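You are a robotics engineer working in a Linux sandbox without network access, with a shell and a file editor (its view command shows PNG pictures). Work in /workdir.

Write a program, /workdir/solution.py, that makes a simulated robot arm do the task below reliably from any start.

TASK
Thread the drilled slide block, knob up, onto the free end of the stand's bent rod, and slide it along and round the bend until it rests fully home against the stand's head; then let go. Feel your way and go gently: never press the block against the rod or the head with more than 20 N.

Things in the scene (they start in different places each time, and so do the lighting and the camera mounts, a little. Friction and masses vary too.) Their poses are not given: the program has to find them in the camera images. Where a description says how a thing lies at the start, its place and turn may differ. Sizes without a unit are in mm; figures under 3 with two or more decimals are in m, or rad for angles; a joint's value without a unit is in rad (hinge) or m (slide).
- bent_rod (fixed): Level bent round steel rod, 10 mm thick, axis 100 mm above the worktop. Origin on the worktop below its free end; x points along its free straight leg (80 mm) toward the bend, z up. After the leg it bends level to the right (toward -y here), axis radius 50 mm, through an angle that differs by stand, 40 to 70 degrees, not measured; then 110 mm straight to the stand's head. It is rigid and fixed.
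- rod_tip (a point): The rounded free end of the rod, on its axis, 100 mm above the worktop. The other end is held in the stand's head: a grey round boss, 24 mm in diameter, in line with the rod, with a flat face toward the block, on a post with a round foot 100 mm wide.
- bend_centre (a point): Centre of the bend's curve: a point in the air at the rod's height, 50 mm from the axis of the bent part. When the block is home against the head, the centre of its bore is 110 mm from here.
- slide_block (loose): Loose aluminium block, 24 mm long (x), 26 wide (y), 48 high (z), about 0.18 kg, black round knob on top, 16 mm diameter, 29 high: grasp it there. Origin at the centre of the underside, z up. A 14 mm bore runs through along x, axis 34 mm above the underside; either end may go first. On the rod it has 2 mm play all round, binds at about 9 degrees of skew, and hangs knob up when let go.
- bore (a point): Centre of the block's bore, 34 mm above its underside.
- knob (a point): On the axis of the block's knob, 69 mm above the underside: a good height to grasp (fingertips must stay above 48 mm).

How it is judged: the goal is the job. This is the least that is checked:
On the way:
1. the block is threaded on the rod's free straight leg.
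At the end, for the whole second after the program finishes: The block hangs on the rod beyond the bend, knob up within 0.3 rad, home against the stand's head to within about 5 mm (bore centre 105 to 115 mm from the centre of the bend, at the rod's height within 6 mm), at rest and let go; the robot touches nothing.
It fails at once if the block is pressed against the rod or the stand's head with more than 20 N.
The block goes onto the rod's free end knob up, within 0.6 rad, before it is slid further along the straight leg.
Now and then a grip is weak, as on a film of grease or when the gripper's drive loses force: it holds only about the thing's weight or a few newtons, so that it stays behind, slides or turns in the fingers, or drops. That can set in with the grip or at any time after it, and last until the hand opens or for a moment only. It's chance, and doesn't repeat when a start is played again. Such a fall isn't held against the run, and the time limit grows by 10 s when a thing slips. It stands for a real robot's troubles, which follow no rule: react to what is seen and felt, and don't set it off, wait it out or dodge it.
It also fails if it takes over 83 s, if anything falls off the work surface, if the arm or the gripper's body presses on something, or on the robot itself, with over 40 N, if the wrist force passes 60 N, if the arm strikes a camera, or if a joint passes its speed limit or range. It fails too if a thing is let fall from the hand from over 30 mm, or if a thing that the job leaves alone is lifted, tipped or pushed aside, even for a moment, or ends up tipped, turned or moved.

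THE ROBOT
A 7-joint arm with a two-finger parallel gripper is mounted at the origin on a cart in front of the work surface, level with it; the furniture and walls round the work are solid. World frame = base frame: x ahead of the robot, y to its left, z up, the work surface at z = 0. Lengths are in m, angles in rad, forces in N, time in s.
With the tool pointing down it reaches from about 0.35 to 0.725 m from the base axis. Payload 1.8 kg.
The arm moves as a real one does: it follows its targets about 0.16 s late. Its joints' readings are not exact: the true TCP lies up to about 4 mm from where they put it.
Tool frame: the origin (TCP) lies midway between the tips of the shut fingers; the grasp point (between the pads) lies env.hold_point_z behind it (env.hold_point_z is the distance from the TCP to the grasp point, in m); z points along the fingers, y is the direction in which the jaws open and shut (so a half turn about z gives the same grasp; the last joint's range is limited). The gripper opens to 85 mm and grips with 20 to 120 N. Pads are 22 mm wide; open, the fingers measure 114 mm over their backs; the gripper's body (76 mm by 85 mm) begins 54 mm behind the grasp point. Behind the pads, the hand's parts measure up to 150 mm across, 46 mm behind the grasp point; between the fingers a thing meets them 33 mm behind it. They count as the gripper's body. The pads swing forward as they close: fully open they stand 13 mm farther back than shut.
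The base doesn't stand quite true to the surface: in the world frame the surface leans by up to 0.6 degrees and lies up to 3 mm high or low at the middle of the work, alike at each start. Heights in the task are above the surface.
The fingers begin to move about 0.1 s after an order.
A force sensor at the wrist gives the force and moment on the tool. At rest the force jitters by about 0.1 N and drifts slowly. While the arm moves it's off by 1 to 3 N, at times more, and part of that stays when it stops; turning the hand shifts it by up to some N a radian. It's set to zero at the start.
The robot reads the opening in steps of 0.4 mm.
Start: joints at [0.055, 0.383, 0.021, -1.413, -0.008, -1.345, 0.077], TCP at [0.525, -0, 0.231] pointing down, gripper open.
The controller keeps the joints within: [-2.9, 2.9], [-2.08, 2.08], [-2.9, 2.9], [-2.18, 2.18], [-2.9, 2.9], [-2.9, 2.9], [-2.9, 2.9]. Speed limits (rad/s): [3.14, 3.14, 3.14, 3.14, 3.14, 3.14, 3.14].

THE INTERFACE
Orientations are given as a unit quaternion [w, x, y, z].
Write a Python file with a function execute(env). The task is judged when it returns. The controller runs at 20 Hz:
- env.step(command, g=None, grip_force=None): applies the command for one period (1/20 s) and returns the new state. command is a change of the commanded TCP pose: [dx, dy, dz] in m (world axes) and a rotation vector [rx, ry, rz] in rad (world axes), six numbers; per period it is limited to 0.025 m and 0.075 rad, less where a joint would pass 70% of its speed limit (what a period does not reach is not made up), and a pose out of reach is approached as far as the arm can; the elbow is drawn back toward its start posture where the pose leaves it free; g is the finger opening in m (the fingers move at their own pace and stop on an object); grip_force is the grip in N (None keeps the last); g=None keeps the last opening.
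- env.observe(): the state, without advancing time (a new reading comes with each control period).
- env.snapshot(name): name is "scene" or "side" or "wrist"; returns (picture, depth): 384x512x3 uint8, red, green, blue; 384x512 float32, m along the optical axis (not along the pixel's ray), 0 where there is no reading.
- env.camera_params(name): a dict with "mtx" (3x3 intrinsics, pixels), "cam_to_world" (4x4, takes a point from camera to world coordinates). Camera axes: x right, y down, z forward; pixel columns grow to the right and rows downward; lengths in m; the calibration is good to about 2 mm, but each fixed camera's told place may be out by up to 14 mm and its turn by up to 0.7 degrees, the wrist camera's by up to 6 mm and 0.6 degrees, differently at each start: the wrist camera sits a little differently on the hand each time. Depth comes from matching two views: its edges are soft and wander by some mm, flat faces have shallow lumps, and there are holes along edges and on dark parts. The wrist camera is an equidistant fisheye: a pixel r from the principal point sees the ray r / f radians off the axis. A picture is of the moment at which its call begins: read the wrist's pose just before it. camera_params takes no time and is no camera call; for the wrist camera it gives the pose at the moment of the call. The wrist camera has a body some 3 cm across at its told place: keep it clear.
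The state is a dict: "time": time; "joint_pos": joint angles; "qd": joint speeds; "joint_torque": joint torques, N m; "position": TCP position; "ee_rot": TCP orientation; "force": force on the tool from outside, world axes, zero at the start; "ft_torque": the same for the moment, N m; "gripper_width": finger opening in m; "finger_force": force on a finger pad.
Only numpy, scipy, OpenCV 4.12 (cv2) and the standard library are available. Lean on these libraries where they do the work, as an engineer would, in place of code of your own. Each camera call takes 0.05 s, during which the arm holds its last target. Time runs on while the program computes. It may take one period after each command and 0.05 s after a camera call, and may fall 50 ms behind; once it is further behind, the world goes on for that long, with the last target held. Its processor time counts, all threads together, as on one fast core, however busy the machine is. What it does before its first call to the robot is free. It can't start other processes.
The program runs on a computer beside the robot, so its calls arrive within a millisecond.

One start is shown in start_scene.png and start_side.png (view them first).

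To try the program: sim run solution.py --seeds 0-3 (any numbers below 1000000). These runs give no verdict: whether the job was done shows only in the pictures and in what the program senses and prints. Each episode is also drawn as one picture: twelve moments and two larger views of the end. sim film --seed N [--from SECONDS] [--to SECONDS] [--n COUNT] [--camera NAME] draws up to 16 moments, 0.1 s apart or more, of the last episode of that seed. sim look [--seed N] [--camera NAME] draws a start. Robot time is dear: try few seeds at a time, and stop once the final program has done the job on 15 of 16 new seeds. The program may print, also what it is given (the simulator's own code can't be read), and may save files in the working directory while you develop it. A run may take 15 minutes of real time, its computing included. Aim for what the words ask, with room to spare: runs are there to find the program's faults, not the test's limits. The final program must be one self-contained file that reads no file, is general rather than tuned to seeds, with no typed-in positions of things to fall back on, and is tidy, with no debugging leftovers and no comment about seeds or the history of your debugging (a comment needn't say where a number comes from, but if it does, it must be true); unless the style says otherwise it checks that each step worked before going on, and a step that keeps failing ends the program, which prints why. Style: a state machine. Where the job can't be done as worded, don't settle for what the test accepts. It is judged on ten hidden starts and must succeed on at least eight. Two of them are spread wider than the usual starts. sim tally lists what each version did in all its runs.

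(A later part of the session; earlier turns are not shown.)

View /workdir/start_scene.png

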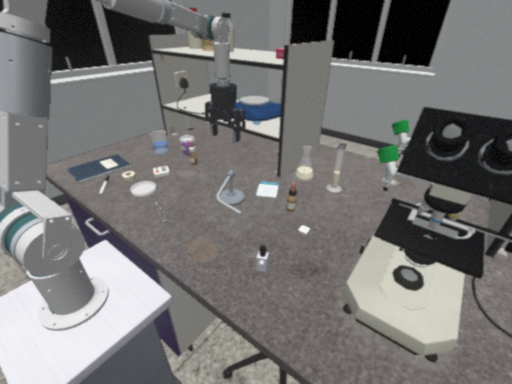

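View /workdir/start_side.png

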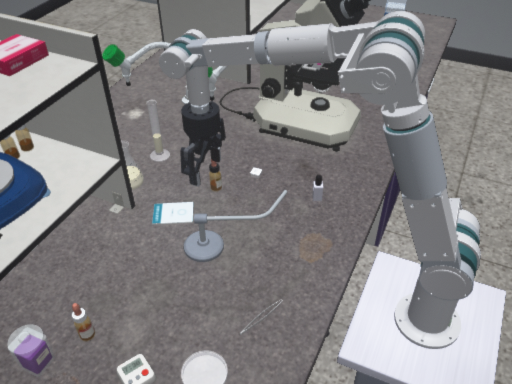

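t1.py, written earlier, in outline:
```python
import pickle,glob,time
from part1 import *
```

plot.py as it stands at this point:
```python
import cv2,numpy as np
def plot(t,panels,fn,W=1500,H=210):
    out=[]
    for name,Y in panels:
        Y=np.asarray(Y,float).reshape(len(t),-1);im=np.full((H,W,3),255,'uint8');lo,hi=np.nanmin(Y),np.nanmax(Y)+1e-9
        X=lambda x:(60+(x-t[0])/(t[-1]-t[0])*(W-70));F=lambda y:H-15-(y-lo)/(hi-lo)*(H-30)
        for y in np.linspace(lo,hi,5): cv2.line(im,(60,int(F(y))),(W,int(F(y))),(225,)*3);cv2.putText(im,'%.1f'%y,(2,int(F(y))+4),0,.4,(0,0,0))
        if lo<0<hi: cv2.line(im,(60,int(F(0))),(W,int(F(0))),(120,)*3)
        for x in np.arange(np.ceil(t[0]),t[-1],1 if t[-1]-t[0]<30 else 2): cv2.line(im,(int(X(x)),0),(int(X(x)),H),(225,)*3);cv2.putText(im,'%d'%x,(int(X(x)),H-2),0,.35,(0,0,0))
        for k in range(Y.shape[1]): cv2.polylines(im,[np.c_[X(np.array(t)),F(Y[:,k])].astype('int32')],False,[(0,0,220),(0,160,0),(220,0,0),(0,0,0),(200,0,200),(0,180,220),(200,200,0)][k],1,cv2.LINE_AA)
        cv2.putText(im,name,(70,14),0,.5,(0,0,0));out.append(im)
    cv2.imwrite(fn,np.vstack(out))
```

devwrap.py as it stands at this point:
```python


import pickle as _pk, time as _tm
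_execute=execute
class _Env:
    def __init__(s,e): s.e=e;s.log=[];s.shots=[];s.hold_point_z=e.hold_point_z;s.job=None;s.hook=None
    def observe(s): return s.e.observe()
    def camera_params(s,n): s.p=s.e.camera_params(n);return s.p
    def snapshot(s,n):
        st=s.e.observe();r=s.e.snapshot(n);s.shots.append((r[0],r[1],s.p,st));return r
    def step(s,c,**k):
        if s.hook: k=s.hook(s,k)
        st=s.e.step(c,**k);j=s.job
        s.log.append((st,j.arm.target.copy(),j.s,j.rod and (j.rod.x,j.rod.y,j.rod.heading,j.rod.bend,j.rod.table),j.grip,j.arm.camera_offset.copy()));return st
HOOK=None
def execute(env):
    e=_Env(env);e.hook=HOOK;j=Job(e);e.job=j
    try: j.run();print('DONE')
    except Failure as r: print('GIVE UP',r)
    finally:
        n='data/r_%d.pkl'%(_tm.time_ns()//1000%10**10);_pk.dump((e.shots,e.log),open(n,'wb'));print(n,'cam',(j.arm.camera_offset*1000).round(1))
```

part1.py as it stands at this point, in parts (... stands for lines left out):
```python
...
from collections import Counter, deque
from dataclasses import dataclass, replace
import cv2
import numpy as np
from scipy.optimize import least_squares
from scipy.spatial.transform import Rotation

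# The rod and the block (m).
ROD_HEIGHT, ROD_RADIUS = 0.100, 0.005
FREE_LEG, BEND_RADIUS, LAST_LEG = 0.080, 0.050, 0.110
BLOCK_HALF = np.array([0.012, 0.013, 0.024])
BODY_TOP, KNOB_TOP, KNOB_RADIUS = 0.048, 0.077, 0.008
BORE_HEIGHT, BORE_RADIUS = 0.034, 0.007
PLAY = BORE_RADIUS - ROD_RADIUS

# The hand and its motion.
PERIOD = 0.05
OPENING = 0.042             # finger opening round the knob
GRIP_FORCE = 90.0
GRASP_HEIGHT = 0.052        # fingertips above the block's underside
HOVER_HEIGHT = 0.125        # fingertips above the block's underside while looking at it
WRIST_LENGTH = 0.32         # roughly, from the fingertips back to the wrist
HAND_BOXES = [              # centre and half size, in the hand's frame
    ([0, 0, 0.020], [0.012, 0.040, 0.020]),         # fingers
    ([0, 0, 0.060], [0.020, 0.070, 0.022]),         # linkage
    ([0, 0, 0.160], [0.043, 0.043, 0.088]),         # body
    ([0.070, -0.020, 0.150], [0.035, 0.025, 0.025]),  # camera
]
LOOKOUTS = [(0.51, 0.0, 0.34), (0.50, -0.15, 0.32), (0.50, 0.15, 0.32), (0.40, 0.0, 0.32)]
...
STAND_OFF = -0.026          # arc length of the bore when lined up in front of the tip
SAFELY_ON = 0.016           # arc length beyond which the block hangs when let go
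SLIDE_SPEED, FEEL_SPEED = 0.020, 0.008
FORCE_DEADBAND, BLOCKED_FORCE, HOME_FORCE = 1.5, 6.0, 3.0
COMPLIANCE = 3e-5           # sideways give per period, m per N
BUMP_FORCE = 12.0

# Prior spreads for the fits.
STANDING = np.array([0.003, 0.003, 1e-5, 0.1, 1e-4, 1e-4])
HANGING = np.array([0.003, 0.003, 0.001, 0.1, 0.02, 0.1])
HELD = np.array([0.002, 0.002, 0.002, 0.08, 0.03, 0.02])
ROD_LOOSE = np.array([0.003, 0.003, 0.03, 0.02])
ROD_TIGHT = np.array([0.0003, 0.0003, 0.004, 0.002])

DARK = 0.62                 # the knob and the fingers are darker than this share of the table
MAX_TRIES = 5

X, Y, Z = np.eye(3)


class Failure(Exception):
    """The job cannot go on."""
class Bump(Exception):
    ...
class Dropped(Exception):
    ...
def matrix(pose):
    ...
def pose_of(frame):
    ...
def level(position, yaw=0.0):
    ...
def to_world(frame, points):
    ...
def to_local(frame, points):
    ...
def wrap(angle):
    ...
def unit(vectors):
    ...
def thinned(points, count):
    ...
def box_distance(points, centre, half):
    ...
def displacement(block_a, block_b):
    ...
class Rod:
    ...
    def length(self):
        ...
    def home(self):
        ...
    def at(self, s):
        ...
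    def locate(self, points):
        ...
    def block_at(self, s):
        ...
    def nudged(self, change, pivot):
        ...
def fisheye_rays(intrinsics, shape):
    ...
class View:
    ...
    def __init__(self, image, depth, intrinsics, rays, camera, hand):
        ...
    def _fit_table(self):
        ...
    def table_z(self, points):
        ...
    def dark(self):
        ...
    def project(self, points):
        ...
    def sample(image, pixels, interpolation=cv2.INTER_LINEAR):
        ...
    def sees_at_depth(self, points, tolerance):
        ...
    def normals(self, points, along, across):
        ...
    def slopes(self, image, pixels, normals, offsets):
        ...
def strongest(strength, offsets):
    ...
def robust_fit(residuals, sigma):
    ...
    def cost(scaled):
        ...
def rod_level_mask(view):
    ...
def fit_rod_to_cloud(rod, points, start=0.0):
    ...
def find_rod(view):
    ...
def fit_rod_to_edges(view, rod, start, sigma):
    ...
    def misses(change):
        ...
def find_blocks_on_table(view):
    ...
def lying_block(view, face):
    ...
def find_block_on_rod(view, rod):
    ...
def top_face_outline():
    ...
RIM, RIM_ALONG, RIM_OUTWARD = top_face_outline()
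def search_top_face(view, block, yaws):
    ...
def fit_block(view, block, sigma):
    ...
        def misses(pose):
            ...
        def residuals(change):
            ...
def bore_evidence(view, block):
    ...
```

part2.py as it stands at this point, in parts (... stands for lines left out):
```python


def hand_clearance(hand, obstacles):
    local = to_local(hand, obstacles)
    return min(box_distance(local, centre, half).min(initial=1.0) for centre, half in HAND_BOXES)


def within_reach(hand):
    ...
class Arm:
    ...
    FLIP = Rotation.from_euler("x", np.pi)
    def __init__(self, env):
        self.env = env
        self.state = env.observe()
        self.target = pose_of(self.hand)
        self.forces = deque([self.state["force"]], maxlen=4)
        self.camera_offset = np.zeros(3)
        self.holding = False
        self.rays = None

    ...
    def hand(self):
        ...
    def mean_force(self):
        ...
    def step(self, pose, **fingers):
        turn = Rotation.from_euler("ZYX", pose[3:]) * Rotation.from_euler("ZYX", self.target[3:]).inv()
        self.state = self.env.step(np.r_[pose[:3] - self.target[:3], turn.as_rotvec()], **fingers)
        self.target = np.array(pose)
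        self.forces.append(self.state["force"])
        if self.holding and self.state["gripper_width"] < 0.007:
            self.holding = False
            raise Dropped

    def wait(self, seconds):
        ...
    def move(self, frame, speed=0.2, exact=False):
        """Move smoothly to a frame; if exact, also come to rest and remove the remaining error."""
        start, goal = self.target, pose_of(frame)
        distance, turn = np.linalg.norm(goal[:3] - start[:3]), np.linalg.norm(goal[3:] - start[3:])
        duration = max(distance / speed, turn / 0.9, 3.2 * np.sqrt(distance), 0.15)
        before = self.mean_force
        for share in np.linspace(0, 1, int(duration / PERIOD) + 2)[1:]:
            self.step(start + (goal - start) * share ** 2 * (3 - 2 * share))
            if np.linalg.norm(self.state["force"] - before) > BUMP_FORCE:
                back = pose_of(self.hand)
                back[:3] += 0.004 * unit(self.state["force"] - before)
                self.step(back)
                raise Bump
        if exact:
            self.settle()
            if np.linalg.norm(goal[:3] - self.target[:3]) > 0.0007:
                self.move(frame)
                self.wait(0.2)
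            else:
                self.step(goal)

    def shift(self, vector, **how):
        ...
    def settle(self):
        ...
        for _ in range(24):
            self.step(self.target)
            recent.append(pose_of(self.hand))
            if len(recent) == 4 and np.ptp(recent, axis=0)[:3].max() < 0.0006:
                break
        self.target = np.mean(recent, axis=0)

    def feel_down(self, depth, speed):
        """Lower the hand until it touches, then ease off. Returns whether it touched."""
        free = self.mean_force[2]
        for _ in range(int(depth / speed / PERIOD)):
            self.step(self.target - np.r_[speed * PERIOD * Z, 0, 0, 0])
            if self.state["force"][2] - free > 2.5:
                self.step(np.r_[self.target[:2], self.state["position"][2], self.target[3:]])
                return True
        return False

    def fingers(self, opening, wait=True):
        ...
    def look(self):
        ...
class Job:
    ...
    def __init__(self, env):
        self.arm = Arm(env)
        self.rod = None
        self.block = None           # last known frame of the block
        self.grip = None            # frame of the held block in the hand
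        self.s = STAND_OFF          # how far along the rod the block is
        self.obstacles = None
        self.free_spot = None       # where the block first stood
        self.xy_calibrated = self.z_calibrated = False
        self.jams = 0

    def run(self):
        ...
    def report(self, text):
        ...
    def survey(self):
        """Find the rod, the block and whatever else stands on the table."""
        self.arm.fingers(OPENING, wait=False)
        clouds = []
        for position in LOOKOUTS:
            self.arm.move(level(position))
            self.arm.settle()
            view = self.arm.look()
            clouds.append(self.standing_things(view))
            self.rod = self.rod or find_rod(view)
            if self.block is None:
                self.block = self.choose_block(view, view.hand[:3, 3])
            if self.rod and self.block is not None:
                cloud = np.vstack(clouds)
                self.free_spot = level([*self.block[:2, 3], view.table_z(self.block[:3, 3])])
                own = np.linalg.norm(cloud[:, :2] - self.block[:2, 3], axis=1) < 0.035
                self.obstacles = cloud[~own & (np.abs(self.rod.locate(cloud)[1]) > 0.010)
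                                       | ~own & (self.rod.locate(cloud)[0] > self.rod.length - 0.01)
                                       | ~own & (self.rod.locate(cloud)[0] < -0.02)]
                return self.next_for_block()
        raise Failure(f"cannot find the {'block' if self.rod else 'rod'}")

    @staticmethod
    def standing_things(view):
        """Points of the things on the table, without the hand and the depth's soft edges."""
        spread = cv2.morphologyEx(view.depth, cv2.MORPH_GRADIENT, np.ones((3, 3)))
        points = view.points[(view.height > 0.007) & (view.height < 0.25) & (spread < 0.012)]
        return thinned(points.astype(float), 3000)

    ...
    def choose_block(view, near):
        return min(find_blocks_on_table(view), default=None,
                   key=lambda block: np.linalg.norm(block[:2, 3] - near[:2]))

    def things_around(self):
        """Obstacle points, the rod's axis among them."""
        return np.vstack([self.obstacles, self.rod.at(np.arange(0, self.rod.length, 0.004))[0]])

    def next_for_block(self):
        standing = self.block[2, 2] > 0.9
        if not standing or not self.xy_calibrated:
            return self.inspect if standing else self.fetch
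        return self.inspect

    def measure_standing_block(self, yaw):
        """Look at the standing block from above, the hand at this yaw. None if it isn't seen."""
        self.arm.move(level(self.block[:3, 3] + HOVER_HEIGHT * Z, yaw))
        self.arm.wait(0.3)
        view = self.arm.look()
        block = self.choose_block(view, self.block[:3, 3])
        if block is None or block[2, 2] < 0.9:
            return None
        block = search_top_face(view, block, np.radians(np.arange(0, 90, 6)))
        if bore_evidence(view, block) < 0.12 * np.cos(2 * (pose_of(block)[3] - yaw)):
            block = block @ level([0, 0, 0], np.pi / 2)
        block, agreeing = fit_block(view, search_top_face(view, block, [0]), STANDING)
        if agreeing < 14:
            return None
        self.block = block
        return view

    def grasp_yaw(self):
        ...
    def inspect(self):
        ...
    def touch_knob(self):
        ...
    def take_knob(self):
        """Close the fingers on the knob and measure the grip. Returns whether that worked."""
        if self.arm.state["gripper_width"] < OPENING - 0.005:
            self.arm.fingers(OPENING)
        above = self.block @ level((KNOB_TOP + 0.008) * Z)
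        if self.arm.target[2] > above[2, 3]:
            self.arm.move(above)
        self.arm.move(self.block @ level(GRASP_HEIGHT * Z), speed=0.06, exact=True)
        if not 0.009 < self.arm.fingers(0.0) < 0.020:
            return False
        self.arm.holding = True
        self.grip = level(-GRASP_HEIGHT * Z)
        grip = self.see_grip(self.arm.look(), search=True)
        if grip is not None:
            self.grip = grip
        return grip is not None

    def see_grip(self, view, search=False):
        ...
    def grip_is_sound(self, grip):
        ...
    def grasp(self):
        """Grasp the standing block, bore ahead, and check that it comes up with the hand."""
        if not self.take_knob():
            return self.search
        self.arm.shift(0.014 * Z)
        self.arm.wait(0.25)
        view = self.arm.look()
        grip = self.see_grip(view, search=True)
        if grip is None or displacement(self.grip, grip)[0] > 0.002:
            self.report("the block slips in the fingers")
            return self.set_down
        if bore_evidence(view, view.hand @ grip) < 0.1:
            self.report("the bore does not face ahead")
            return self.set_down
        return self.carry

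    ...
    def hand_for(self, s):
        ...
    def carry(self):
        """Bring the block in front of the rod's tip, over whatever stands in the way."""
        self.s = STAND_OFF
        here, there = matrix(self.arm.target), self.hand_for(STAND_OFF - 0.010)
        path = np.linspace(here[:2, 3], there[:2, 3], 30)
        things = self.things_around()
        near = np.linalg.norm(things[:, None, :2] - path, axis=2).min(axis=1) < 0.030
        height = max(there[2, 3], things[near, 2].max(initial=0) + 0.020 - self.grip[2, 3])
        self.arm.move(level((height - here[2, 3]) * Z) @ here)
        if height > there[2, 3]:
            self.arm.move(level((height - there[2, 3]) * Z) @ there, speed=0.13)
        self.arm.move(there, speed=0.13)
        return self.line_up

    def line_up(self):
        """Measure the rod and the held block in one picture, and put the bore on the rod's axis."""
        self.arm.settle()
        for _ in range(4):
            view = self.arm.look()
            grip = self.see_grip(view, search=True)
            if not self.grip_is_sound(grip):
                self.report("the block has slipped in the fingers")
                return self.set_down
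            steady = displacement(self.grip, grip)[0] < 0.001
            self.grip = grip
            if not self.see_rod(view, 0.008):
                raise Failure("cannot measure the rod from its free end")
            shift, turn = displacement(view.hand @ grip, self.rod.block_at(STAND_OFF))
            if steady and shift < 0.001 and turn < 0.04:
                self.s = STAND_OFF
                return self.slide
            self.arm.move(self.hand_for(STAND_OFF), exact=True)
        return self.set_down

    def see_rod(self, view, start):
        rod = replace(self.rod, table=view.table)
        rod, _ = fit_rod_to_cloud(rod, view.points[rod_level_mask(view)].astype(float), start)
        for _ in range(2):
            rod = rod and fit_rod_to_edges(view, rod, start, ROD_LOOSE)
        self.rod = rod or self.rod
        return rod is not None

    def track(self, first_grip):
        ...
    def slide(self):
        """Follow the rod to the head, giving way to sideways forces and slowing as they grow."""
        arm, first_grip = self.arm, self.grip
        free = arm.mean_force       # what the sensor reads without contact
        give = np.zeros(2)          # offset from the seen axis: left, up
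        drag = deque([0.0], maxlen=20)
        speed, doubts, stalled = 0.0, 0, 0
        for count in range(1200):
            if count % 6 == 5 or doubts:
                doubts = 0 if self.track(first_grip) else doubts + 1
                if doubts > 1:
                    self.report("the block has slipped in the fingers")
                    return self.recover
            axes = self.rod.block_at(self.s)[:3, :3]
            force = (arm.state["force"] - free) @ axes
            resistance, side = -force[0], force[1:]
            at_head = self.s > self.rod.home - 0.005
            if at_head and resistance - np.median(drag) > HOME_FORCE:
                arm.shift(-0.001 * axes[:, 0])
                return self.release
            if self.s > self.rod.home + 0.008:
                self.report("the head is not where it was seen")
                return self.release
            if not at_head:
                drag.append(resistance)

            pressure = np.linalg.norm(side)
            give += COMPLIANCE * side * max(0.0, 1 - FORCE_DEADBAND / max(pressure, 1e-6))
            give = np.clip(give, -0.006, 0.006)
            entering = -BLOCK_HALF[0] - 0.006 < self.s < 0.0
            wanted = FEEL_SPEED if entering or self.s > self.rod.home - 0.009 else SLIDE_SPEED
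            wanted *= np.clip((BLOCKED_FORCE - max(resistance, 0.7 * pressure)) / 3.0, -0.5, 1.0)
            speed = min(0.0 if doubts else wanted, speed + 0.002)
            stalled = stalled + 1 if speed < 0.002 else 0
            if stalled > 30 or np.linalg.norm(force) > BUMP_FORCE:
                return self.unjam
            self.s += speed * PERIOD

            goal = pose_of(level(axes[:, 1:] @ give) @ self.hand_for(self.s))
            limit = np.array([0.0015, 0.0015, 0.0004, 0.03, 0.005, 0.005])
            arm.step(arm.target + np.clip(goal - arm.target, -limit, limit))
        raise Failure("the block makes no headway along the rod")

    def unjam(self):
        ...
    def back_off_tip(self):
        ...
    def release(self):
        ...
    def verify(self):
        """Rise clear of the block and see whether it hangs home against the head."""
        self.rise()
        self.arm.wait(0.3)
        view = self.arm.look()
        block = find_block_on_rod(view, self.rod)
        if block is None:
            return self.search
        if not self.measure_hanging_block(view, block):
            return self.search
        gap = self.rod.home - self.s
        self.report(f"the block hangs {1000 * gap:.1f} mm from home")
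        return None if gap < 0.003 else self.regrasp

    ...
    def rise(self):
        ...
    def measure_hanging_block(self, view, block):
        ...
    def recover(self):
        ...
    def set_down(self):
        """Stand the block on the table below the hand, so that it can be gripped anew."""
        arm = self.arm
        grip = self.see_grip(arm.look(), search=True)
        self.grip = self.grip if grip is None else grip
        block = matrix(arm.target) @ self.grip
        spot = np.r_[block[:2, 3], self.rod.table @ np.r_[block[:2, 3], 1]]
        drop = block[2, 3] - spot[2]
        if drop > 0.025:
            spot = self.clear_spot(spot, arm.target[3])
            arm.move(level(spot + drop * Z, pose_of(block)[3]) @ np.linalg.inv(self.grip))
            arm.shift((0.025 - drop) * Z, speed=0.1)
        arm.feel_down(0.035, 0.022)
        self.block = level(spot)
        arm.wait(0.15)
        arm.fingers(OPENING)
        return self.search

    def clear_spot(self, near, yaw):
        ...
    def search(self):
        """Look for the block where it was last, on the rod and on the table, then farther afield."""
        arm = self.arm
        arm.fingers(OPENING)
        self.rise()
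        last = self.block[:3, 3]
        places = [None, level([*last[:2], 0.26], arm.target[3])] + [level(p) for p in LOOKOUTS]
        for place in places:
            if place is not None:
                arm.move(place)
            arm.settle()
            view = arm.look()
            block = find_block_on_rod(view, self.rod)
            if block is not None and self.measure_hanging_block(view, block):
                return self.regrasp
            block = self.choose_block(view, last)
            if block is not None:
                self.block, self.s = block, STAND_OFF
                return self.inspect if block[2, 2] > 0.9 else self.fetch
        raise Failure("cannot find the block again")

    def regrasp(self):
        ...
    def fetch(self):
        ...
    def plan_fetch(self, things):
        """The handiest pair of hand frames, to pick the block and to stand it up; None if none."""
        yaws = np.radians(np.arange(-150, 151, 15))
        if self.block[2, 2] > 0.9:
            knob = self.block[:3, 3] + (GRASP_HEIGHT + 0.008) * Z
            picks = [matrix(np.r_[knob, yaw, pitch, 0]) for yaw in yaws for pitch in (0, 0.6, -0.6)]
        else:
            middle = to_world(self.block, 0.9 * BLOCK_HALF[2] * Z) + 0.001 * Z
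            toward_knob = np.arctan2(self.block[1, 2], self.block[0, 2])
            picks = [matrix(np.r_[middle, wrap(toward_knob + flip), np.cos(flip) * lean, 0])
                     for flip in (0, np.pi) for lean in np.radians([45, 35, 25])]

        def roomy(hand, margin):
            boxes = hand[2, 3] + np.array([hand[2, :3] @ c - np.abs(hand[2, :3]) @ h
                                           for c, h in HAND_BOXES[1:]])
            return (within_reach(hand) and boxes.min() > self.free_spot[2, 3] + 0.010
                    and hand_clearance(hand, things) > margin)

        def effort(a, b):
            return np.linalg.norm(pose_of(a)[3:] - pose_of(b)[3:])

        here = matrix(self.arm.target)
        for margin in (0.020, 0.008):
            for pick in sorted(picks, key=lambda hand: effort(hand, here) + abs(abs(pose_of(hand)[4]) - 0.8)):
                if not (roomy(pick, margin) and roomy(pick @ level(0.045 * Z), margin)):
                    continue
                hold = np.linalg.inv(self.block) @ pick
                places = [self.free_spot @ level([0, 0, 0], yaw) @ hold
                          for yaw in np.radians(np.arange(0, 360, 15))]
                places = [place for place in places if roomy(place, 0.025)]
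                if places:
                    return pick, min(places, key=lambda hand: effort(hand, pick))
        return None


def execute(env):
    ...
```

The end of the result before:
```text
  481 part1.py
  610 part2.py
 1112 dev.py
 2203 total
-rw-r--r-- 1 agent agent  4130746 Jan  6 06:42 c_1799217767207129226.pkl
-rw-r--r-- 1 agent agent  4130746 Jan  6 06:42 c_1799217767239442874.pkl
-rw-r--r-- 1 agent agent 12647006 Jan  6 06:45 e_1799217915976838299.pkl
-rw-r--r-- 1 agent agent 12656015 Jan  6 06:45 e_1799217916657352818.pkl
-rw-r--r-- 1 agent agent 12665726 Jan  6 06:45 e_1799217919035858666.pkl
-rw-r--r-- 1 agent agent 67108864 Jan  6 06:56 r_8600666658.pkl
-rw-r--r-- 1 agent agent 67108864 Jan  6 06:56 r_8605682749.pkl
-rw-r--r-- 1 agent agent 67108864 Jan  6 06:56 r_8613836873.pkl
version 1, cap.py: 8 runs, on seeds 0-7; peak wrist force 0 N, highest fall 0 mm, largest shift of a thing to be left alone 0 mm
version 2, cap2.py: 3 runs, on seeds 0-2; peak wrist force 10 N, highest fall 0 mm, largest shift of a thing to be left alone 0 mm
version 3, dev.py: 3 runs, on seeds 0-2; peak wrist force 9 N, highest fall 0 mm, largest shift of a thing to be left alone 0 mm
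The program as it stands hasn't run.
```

```bash
cd /workdir; python3 - <<'E'
s=open('devwrap.py').read()
s=s.replace("s.shots.append((r[0],r[1],s.p,st))","s.shots.append((r[0],r[1],s.p,st,s.job.arm.camera_offset.copy()))")
s=s.replace("_pk.dump((e.shots,e.log),open(n,'wb'));","f=open(n,'wb');_pk.dump(([(cv2.imencode('.jpg',a[0],[1,98])[1],cv2.imencode('.png',(a[1]*1e4).astype('uint16'))[1])+a[2:] for a in e.shots],e.log),f);f.close();")
open('devwrap.py','w').write(s)
E
cat part1.py part2.py devwrap.py > dev.py; sim run dev.py --seeds 4-7; ls -la data/r_*
cat > v6.py <<'E'
from t1 import *
def load(f):
    sh,log=pickle.load(open(f,'rb'));V=[]
    for a in sh:
        p=dict(a[2]);H=mk.__globals__['Rotation'].from_quat(np.roll(a[3]['ee_rot'],-1))*Rotation.from_euler('x',np.pi)
        p['cam_to_world']=level(H.apply(a[4]))@p['cam_to_world']
        v=mk(cv2.imdecode(a[0],1),cv2.imdecode(a[1],-1).astype('float32')/1e4,p,a[3]);v.t=a[3]['time'];V.append(v)
    return V,log
def show(f,fn):
    from plot import plot
    sh,log=pickle.load(open(f,'rb'));log=[l for l in log if l[4] is not None]
    t=np.array([l[0]['time'] for l in log]);F=[];E=[];G=[]
    for st,tg,s,r,g,c in log:
        rod=Rod(*r);B=rod.block_at(s);F.append(st['force']@B[:3,:3]);H=level(st['position']);H[:3,:3]=(Rotation.from_quat(np.roll(st['ee_rot'],-1))*Rotation.from_euler('x',np.pi)).as_matrix()
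        b=to_world(H@g,BORE_HEIGHT*Z);ss,o=rod.locate(b);E.append(np.clip([(s-ss)*1e3,o*1e3,(b[2]-rod.at(ss)[0][2])*1e3],-5,5));G.append(pp(g)+[0,0,52,0,0,0])
    R=np.array([np.r_[Rod(*l[3]).at(np.array(0.08))[0]*1e3,l[3][2]*57.3,l[3][3]*57.3] for l in log])
    plot(t,[('F along,left,up',F),('lag,left,up',E),('grip xyz ypr',G),('rod',R-R[-1]),('s, width, fingerF',[[l[2]*1e3,l[0]['gripper_width']*1e3,l[0]['finger_force']] for l in log])],fn)
if __name__=='__main__':
    fs=sorted(glob.glob('data/r_*'))
    for i,f in enumerate(fs): show(f,f'pics/l{i}.png')
    V,log=load(fs[-1]);P=np.vstack([v.points[(v.depth>0)&(cv2.morphologyEx(v.depth,cv2.MORPH_GRADIENT,np.ones((3,3)))<.008)] for v in (V[0],V[-1],V[-2],V[-10])])
    P=P[(P[:,0]>.75)&(P[:,1]>0)&(P[:,1]<.3)]
    for z in np.arange(.12,.4,.02):
        q=P[(P[:,2]>z)&(P[:,2]<z+.02)];print(round(z,2),len(q),len(q) and np.percentile(q[:,0],[1,10,50])*1e3)
    d=pickle.load(open(sorted(glob.glob('data/c_*'))[0],'rb'));v,u=np.mgrid[:384,:512]
    for n in('scene','side'):
      im,dp,p=d[n];K=p['mtx'];T=p['cam_to_world']
      P=np.dstack([(u-K[0,2])/K[0,0],(v-K[1,2])/K[1,1],np.ones(u.shape)])*dp[...,None]@T[:3,:3].T+T[:3,3];P=P[dp>0];P=P[(P[:,0]>.7)&(P[:,0]<.85)&(P[:,1]>0)&(P[:,1]<.3)]
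      print(np.histogram(P[:,2],np.arange(0,.6,.02))[0])
E
python3 v6.py
```

```text
seed 4: ran (37.78 s, 0.28 s of it while the program computed)
  peaks (forces smoothed over 0.04 s; joint_speed as a share of its limit): {'wrist_N': 6.51, 'joint_speed': 0.38}
  printed:
      0.0 s  survey
      1.5 s  inspect
      5.8 s  touch_knob
      9.2 s  grasp
     11.8 s  carry
     14.7 s  line_up
     16.4 s  slide
     34.3 s  the block has slipped in the fingers
     34.3 s  recover
     34.3 s  release
     35.1 s  verify
     36.1 s  the block hangs 0.2 mm from home
    DONE
    data/r_8712195011.pkl cam [-1.7  1.   3.1]
seed 5: ran (66.76 s, 0.36 s of it while the program computed)
  peaks (forces smoothed over 0.04 s; joint_speed as a share of its limit): {'wrist_N': 13.44, 'joint_speed': 0.38}
  printed:
      0.0 s  survey
      1.5 s  inspect
      5.9 s  touch_knob
      8.2 s  grasp
     11.2 s  carry
     14.5 s  line_up
     18.6 s  set_down
     21.8 s  search
     23.6 s  inspect
     24.6 s  grasp
     27.7 s  carry
     29.0 s  line_up
     32.9 s  set_down
     36.0 s  search
     37.9 s  inspect
     38.9 s  grasp
     42.0 s  carry
     43.4 s  line_up
     44.7 s  slide
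     63.2 s  release
     64.0 s  verify
     65.0 s  the block hangs 0.2 mm from home
    DONE
    data/r_8736118394.pkl cam [-4.8  2.7  3.2]
seed 6: ran (41.65 s, 0.3 s of it while the program computed)
  peaks (forces smoothed over 0.04 s; joint_speed as a share of its limit): {'wrist_N': 7.86, 'joint_speed': 0.38}
  printed:
      0.0 s  survey
      1.5 s  inspect
      5.6 s  touch_knob
     10.9 s  grasp
     13.9 s  carry
     17.4 s  line_up
     21.0 s  slide
     38.2 s  release
     39.0 s  verify
     40.0 s  the block hangs 0.0 mm from home
    DONE
    data/r_8711638636.pkl cam [-0.2  2.6 -4.5]
seed 7: ran (46.98 s, 0.28 s of it while the program computed)
  peaks (forces smoothed over 0.04 s; joint_speed as a share of its limit): {'wrist_N': 7.8, 'joint_speed': 0.38}
  printed:
      0.0 s  survey
      1.5 s  inspect
      5.8 s  touch_knob
      8.9 s  grasp
     11.8 s  the block slips in the fingers
     11.8 s  set_down
     13.5 s  search
     15.3 s  inspect
     16.3 s  grasp
     19.4 s  carry
     22.3 s  line_up
     25.4 s  slide
     43.5 s  release
     44.3 s  verify
     45.4 s  the block hangs 0.5 mm from home
    DONE
    data/r_8721296260.pkl cam [ 0.4 -0.6 -0.8]
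seed 4 drawn, picture: /workdir/pics/film_18_4.png
seed 5 drawn, picture: /workdir/pics/film_18_5.png
seed 6 drawn, picture: /workdir/pics/film_18_6.png
seed 7 drawn, picture: /workdir/pics/film_18_7.png
4 run
-rw-r--r-- 1 agent agent 17255674 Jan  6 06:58 data/r_8711638636.pkl
-rw-r--r-- 1 agent agent 18118974 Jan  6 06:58 data/r_8712195011.pkl
-rw-r--r-- 1 agent agent 19682305 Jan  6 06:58 data/r_8721296260.pkl
-rw-r--r-- 1 agent agent 24038142 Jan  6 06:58 data/r_8736118394.pkl
0.12 0 0
0.14 8 [791.  791.1 791.6]
0.16 80 [789.5 790.3 791.4]
0.18 0 0
0.2 0 0
0.22 0 0
0.24 0 0
0.26 0 0
0.28 0 0
0.3 0 0
0.32 0 0
0.34 0 0
0.36 0 0
0.38 0 0
0.4 0 0
[149   0   1   0   0   0   9  41 231  10   9   1   0   0   0   1   2   0   0   0  37 234   0   2   0   5   2   3   0]
[5118   69    2    0    0    1   21   87 1054 1352    0    0    0    0    0    0    0    0    0   10   57  549 1959    0    0    0    0    0    0]
```

View /workdir/pics/l3.png

View /workdir/pics/l1.png

View /workdir/pics/l2.png

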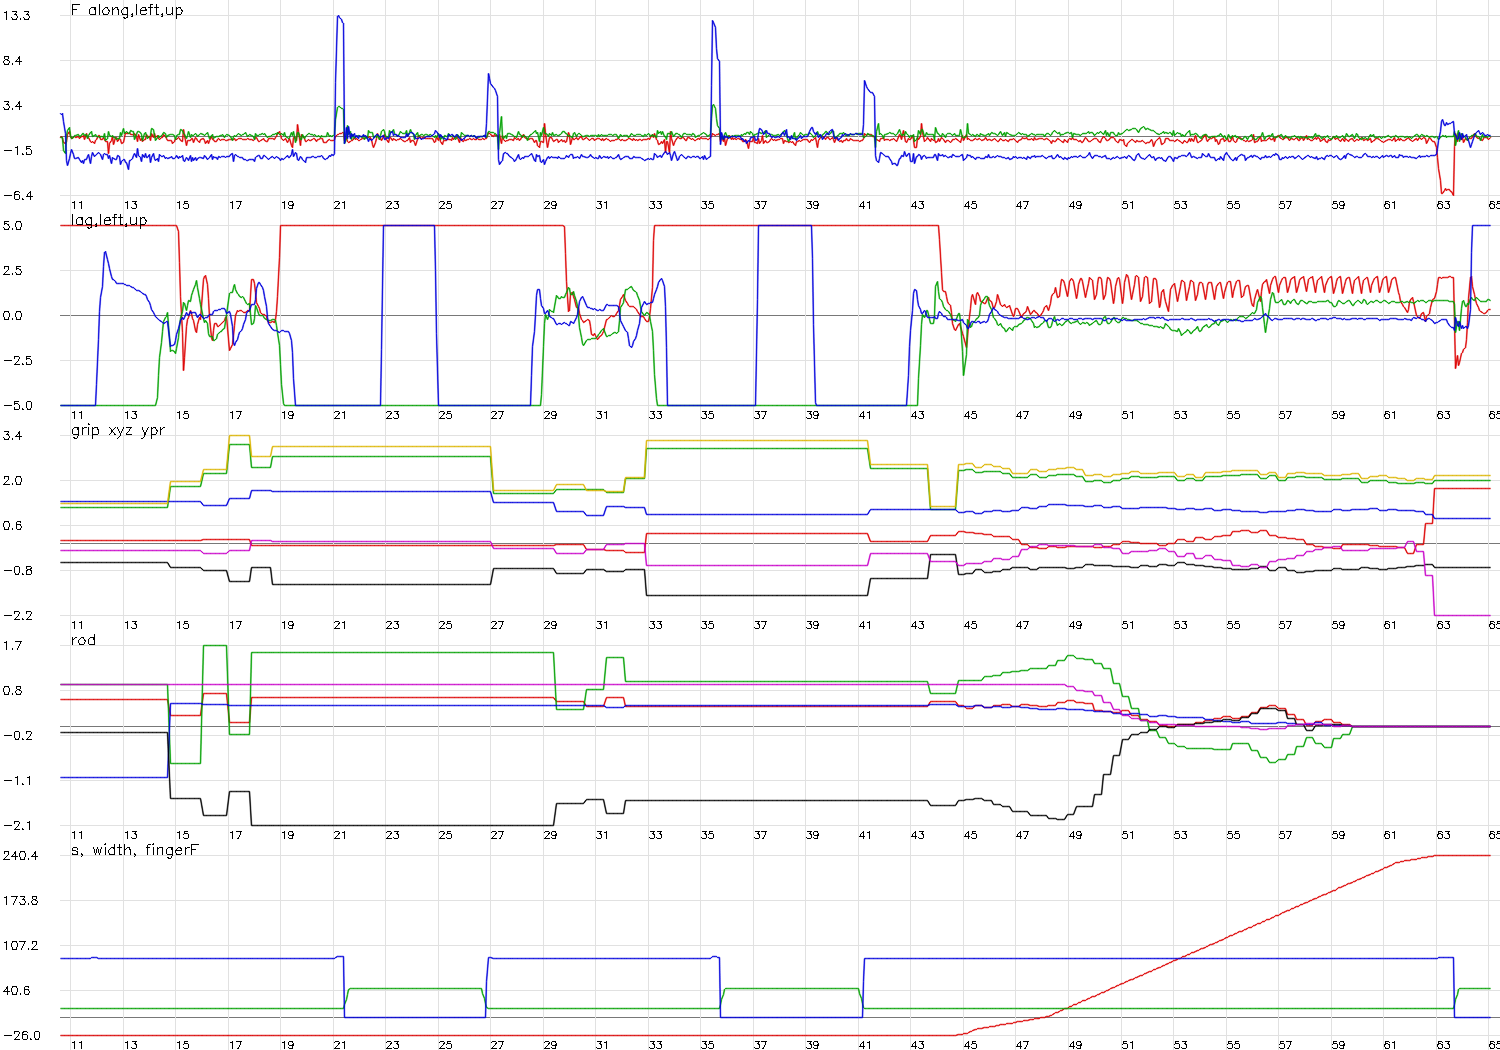

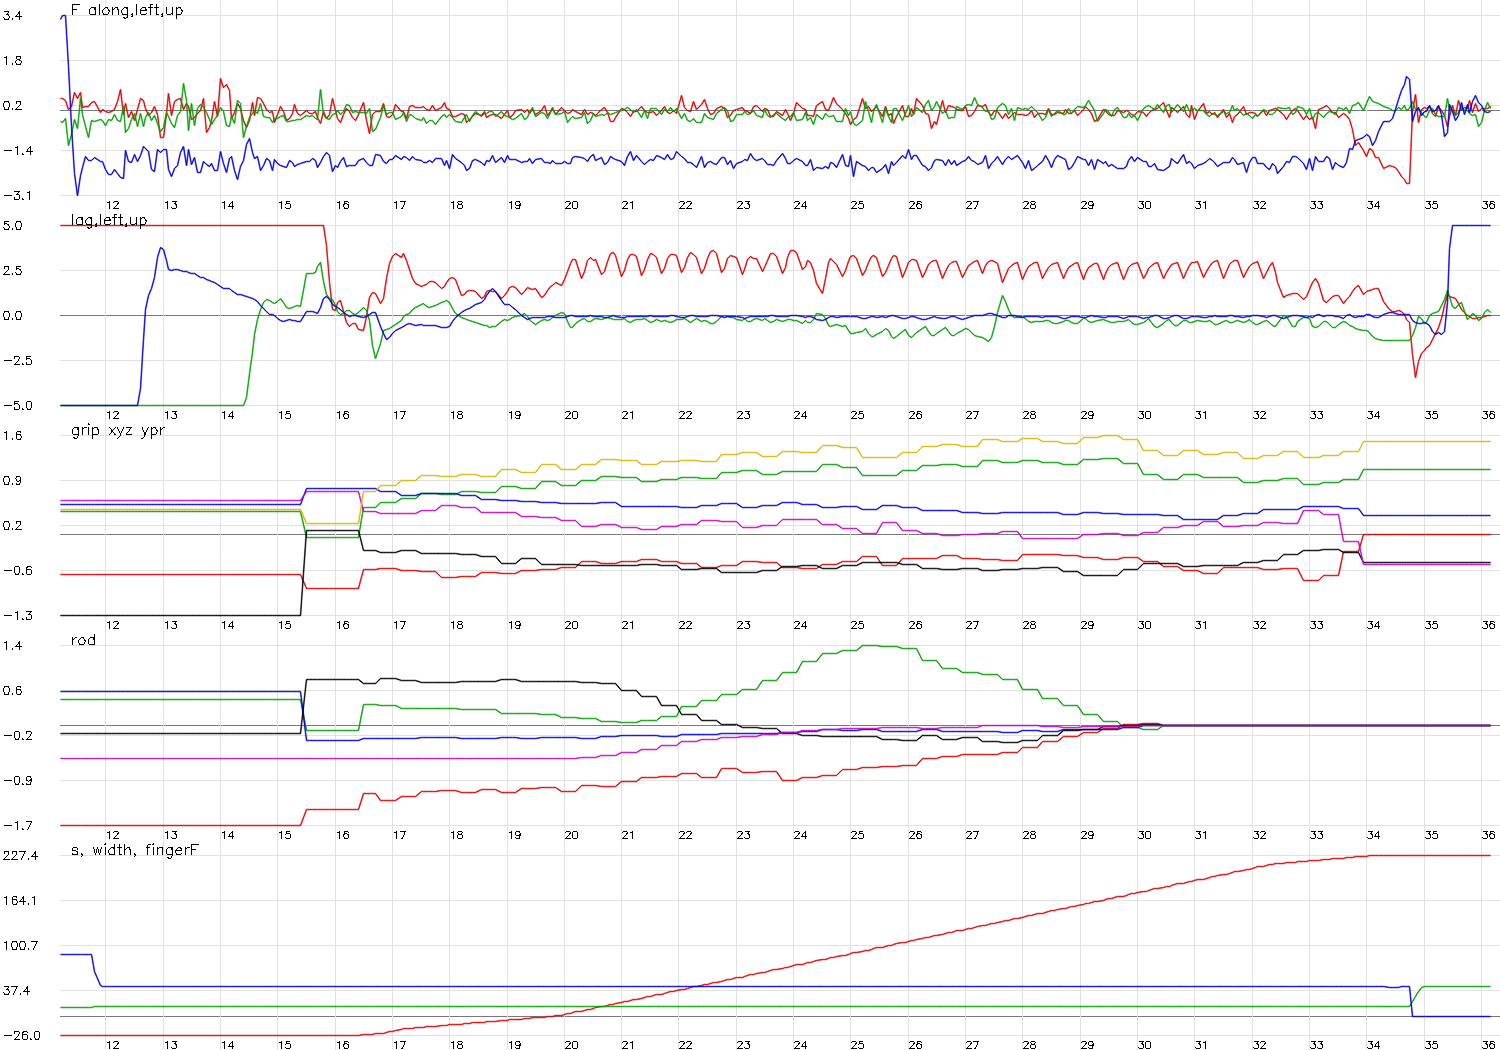

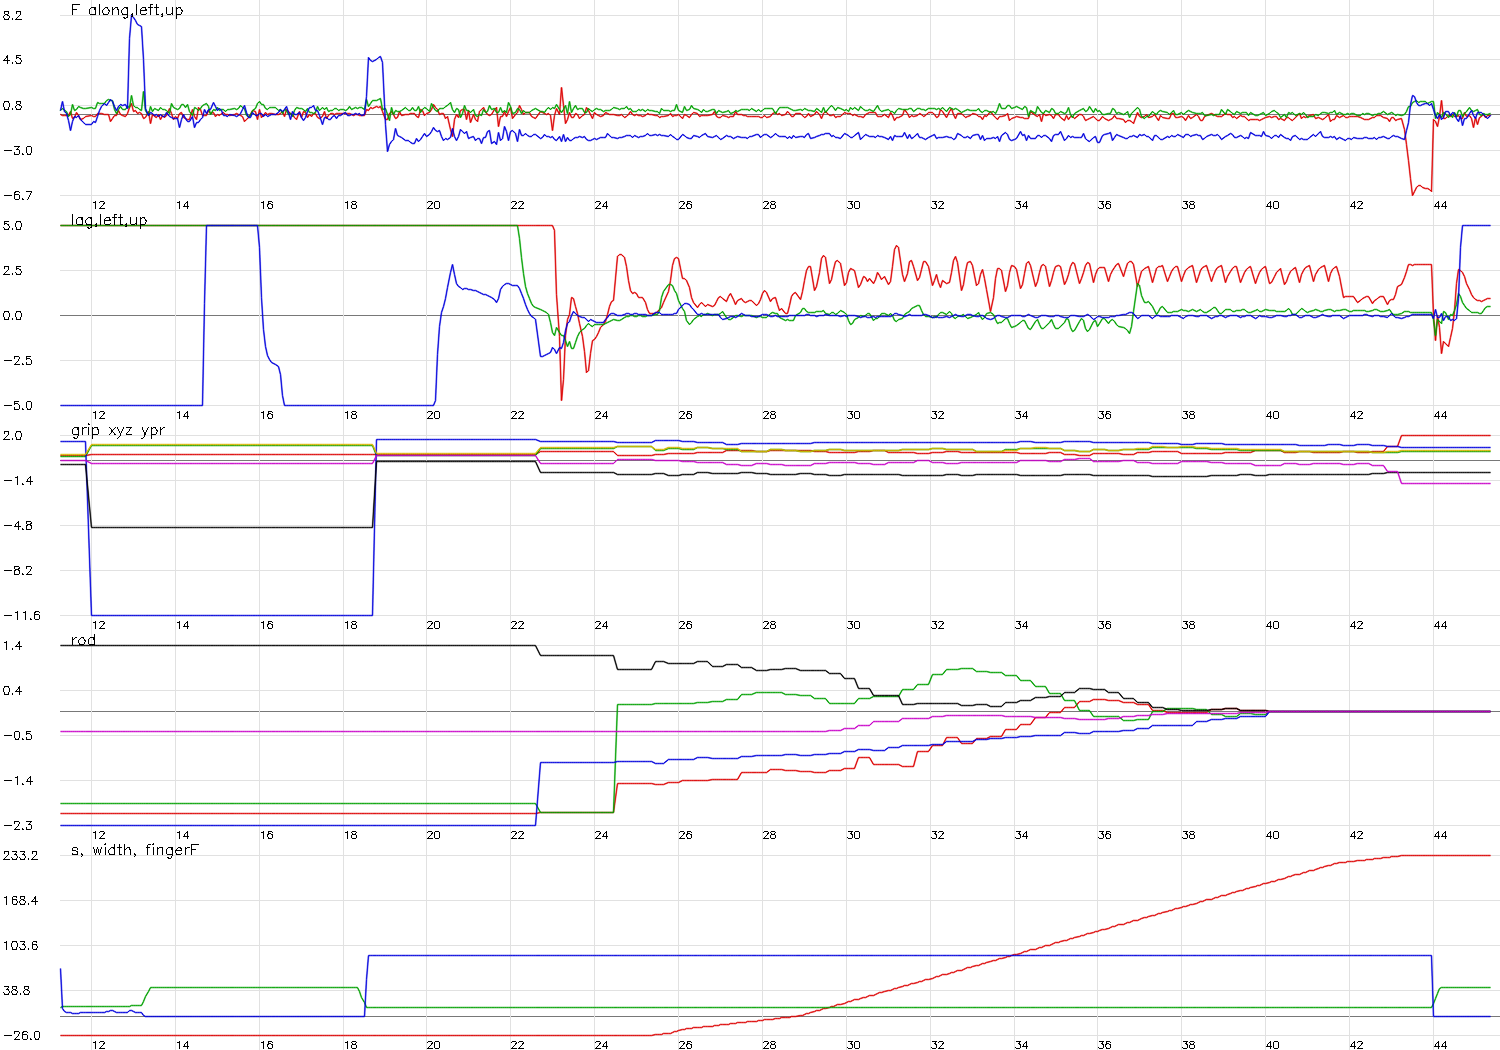

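```bash
cd /workdir; python3 - <<'E'
def sub(s,a,b):
    assert s.count(a)==1,(s.count(a),a)
    return s.replace(a,b)
s=open('part1.py').read()
s=sub(s,"HELD = np.array([0.002, 0.002, 0.002, 0.08, 0.03, 0.02])","HELD = np.array([0.002, 0.002, 0.002, 0.08, 0.03, 1e-4])")
s=sub(s,"PLAY = BORE_RADIUS - ROD_RADIUS\n","PLAY = BORE_RADIUS - ROD_RADIUS\nBLOCK_WEIGHT = 1.8          # N\n")
s=sub(s,"MAX_TRIES = 5","MAX_TRIES = 6               # of any one state")
open('part1.py','w').write(s)
s=open('part2.py').read()
s=sub(s,'''        self.forces = deque([self.state["force"]], maxlen=4)
''','''        self.orders = deque([np.zeros(3)], maxlen=3)    # steps that the arm has yet to follow
        self.forces = deque([self.state["force"]], maxlen=4)
''')
s=sub(s,'''        self.state = self.env.step(np.r_[pose[:3] - self.target[:3], turn.as_rotvec()], **fingers)
''','''        self.orders.append(pose[:3] - self.target[:3])
        self.state = self.env.step(np.r_[self.orders[-1], turn.as_rotvec()], **fingers)
''')
s=sub(s,'''    def feel_down(self''','''    def trim(self, axes):
        """While moving slowly and freely, draw the target toward the hand along these axes."""
        error = self.state["position"] + np.sum(self.orders, axis=0) - self.target[:3]
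        self.target[:3] += 0.04 * axes @ (error @ axes)

    def feel_down(self''')
s=sub(s,"if np.linalg.norm(goal[:3] - self.target[:3]) > 0.0007:","if np.linalg.norm(goal[:3] - self.target[:3]) > 0.001:")
s=sub(s,'''        self.jams = 0
''','''        self.free_force = None      # what the sensor reads with the block held clear of everything
''')
s=sub(s,'''                self.obstacles = cloud[~own & (np.abs(self.rod.locate(cloud)[1]) > 0.010)
                                       | ~own & (self.rod.locate(cloud)[0] > self.rod.length - 0.01)
                                       | ~own & (self.rod.locate(cloud)[0] < -0.02)]
                return self.next_for_block()
''','''                s, offset = self.rod.locate(cloud)
                rod = (np.abs(offset) < 0.010) & (s > -0.010) & (s < self.rod.length)
                self.obstacles = cloud[~own & ~rod]
                return self.inspect if is_standing(self.block) else self.fetch
''')
s=sub(s,'''    def next_for_block(self):
        standing = self.block[2, 2] > 0.9
        if not standing or not self.xy_calibrated:
            return self.inspect if standing else self.fetch
        return self.inspect

''','')
s=sub(s,"block is None or block[2, 2] < 0.9","block is None or not is_standing(block)")
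s=sub(s,"self.inspect if block[2, 2] > 0.9 else","self.inspect if is_standing(block) else")
s=sub(s,"if self.block[2, 2] > 0.9:","if is_standing(self.block):")
s=sub(s,"def hand_clearance(",'''def is_standing(block):
    return block[2, 2] > 0.9


def hand_clearance(''')
s=sub(s,"< 0.12 * np.cos(2","< 0.2 * np.cos(2")
s=sub(s,'''        if not 0.009 < self.arm.fingers(0.0) < 0.020:''','''        self.free_force = self.arm.mean_force - BLOCK_WEIGHT * Z
        if not 0.009 < self.arm.fingers(0.0) < 0.020:''')
s=sub(s,'''        if grip is None or displacement(self.grip, grip)[0] > 0.002:
            self.report("the block slips in the fingers")
            return self.set_down
''','''        if grip is None or displacement(self.grip, grip)[0] > 0.002:
            self.report("the block slips in the fingers")
            return self.set_down
        if self.arm.state["finger_force"] < 0.25 * GRIP_FORCE:
            self.report("the grip is weak")
            return self.set_down
''')
a=s.index("        self.arm.settle()\n        for _ in range(4):");b=s.index("    def see_rod")
s=s[:a]+'''        self.arm.settle()
        for _ in range(4):
            view = self.arm.look()
            grip = self.see_grip(view, search=True)
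            if not self.grip_is_sound(grip):
                self.report("the block has slipped in the fingers")
                return self.set_down
            steady = displacement(self.grip, grip)[0] < 0.0015
            self.grip = grip
            if not self.see_rod(view, 0.008):
                continue
            bore = to_world(view.hand @ grip, BORE_HEIGHT * Z)
            self.s = min(float(self.rod.locate(bore)[0]), STAND_OFF)
            shift, turn = displacement(view.hand @ grip, self.rod.block_at(self.s))
            if steady and shift < 0.003 and turn < 0.06:
                self.free_force = self.arm.mean_force
                return self.slide
            self.arm.move(self.hand_for(self.s), speed=0.015)
            self.arm.wait(0.3)
        self.report("cannot line the bore up with the rod")
        return self.set_down

'''+s[b:]
s=sub(s,"self.hand_for(STAND_OFF - 0.010)\n","self.hand_for(STAND_OFF - 0.004)\n")
s=sub(s,'''        free = arm.mean_force       # what the sensor reads without contact
''','')
s=sub(s,'(arm.state["force"] - free) @ axes','(arm.state["force"] - self.free_force) @ axes')
s=sub(s,"            if count % 6 == 5 or doubts:\n","""            near_head = self.s > self.rod.home - 0.009      # where the head hides the block's front
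            if doubts or count % 6 == 5 and not near_head:
""")
s=sub(s,"if entering or self.s > self.rod.home - 0.009 else","if entering or near_head else")
s=sub(s,"entering = -BLOCK_HALF[0] - 0.006 < self.s < 0.0","entering = STAND_OFF < self.s < -0.004")
s=sub(s,'''                arm.shift(-0.001 * axes[:, 0])
                return self.release
            if self.s > self.rod.home + 0.008:
                self.report("the head is not where it was seen")
''','''                arm.shift((arm.state["position"] - arm.target[:3]) @ axes[:, 0] * axes[:, 0])
                return self.release
            if self.s > self.rod.home + 0.006:
                self.report("no firm stop felt at the head")
''')
s=sub(s,'''            give += COMPLIANCE * side * max(0.0, 1 - FORCE_DEADBAND / max(pressure, 1e-6))
            give = np.clip(give, -0.006, 0.006)
''','''            if pressure > FORCE_DEADBAND:
                give = np.clip(give + COMPLIANCE * side * (1 - FORCE_DEADBAND / pressure), -0.006, 0.006)
            else:
                arm.trim(axes[:, 1:])
''')
s=sub(s,"        arm.feel_down(0.035, 0.022)","        arm.feel_down(0.035, 0.018)")
s=sub(s,"            arm.shift((0.025 - drop) * Z, speed=0.1)","            arm.shift((0.012 - drop) * Z, speed=0.07)\n            arm.wait(0.2)")
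s=sub(s,"        if drop > 0.025:","        if drop > 0.020:")
s=sub(s,'''        places = [None, level([*last[:2], 0.26], arm.target[3])] + [level(p) for p in LOOKOUTS]
''','''        overhead = last[:2] * min(1.0, 0.55 / np.linalg.norm(last[:2]))
        places = [None, level([*overhead, 0.24], arm.target[3])] + [level(p) for p in LOOKOUTS]
''')
s=sub(s,"return None if gap < 0.003 else","return None if gap < 0.003 else")
open('part2.py','w').write(s)
E
cat > mish.py <<'E'

# deliberate mishaps for testing the recovery, picked by the block's place
import os
_MODES=%s
_grasp,_carry,_track=Job.grasp,Job.carry,Job.track
def _mode(j):
    if not hasattr(j,'mode'):
        for i in range(99):
            try: os.close(os.open('data/lock_%%d'%%i,os.O_CREAT|os.O_EXCL));break
            except FileExistsError: pass
        j.mode=_MODES[i%%len(_MODES)];j.done=False;print('MODE',j.mode)
    return j.mode
def _let(j):
    j.done=True
    for i in range(8): j.arm.step(j.arm.target,g=.04)
    for i in range(30): j.arm.step(j.arm.target,g=0.)
def carry(j):
    m=_mode(j)
    if not j.done and m[0]=='tip':
        a=j.arm;p=a.target.copy();p[3]=np.clip(p[3]+m[1],-2,2);p[2]+=.012;p[0]+=m[4];p[1]+=m[5];a.move(matrix(p));p[4]=m[2];p[5]=m[3];p[2]-=.02;a.move(matrix(p));a.wait(.3);j.done=True
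        for i in range(6): a.step(a.target,g=.07)
        a.move(level(.07*Z)@matrix(a.target));p=a.target.copy();p[4:]=0;a.move(matrix(p));j.arm.holding=False;raise Dropped
    if not j.done and m[0]=='under':
        a=j.arm;h=j.hand_for(-.05);a.move(level(.05*Z)@matrix(a.target));a.move(h);a.move(j.hand_for(m[1]));a.wait(.3);_let(j)
    return _carry(j)
def track(j,g):
    m=_mode(j)
    if not j.done and m[0]=='rod' and j.s>m[1]: _let(j)
    return _track(j,g)
Job.carry=carry;Job.track=track
E
cat > mk.sh <<'E'
#!/bin/bash
rm -f data/lock_* ; mkdir -p old; mv data/r_* old/ 2>/dev/null
cat part1.py part2.py devwrap.py > dev.py
if [ -n "$1" ]; then python3 -c "import sys;print(open('mish.py').read()%sys.argv[1])" "$1" >> dev.py; fi
E
chmod +x mk.sh; ./mk.sh "[('rod',.1),('under',-.02),('tip',0,.7,0,-.02,.03),('tip',.5,-.7,0,-.03,.03)]"; sim run dev.py --seeds 8-11
```

```text
seed 8: ran (56.72 s, 0.27 s of it while the program computed)
  peaks (forces smoothed over 0.04 s; joint_speed as a share of its limit): {'wrist_N': 8.89, 'joint_speed': 0.4}
  printed:
      0.0 s  survey
      1.5 s  inspect
      5.8 s  touch_knob
      8.7 s  grasp
     11.3 s  carry
    MODE ('under', -0.02)
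     15.1 s  the block has left the fingers
     15.1 s  search
     16.7 s  inspect
     17.7 s  fetch
     27.8 s  inspect
     28.8 s  grasp
     31.9 s  carry
     35.0 s  line_up
     35.4 s  slide
     53.3 s  release
     54.0 s  verify
     55.1 s  the block hangs 0.1 mm from home
    DONE
    data/r_8915564735.pkl cam [ 0.7 -0.5 -1.7]
seed 9: ran (7.28 s, 0.33 s of it while the program computed)
  peaks (forces smoothed over 0.04 s; joint_speed as a share of its limit): {'wrist_N': 0.96, 'joint_speed': 0.38}
  printed:
      0.0 s  survey
      1.5 s  inspect
      5.6 s  fetch
    GIVE UP the block is where the hand cannot get at it
    data/r_8862512704.pkl cam [-2.1  3.6  0. ]
seed 10: ran (38.22 s, 0.27 s of it while the program computed)
  peaks (forces smoothed over 0.04 s; joint_speed as a share of its limit): {'wrist_N': 9.87, 'joint_speed': 0.39}
  printed:
      0.0 s  survey
      1.5 s  inspect
      5.6 s  touch_knob
      7.8 s  grasp
     10.4 s  carry
    MODE ('rod', 0.1)
     13.3 s  line_up
     13.7 s  slide
     34.9 s  release
     35.6 s  verify
     36.6 s  the block hangs 0.5 mm from home
    DONE
    data/r_8902464210.pkl cam [ 2.4 -3.1  1.4]
seed 11: ran (54.8 s, 0.15 s of it while the program computed)
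  peaks (forces smoothed over 0.04 s; joint_speed as a share of its limit): {'wrist_N': 8.29, 'joint_speed': 0.38}
  printed:
      0.0 s  survey
      1.5 s  inspect
      6.2 s  touch_knob
      8.9 s  grasp
     11.6 s  the block slips in the fingers
     11.6 s  set_down
     13.2 s  search
     15.1 s  inspect
     16.1 s  grasp
     19.2 s  the block slips in the fingers
     19.2 s  set_down
     20.9 s  search
     22.7 s  inspect
     23.8 s  grasp
     26.9 s  the block slips in the fingers
     26.9 s  set_down
     28.6 s  search
     30.4 s  inspect
     31.4 s  grasp
     34.5 s  the block slips in the fingers
     34.5 s  set_down
     36.2 s  search
     38.0 s  inspect
     39.0 s  grasp
     42.1 s  the block slips in the fingers
     42.1 s  set_down
     43.9 s  search
     45.6 s  inspect
     46.7 s  grasp
     49.8 s  the block slips in the fingers
     49.8 s  set_down
     51.5 s  search
    GIVE UP step 'inspect' keeps failing
    data/r_8902667259.pkl cam [3.8 3.6 0.8]
seed 8 drawn, picture: /workdir/pics/film_22_8.png
seed 9 drawn, picture: /workdir/pics/film_22_9.png
seed 10 drawn, picture: /workdir/pics/film_22_10.png
seed 11 drawn, picture: /workdir/pics/film_22_11.png
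4 run
```

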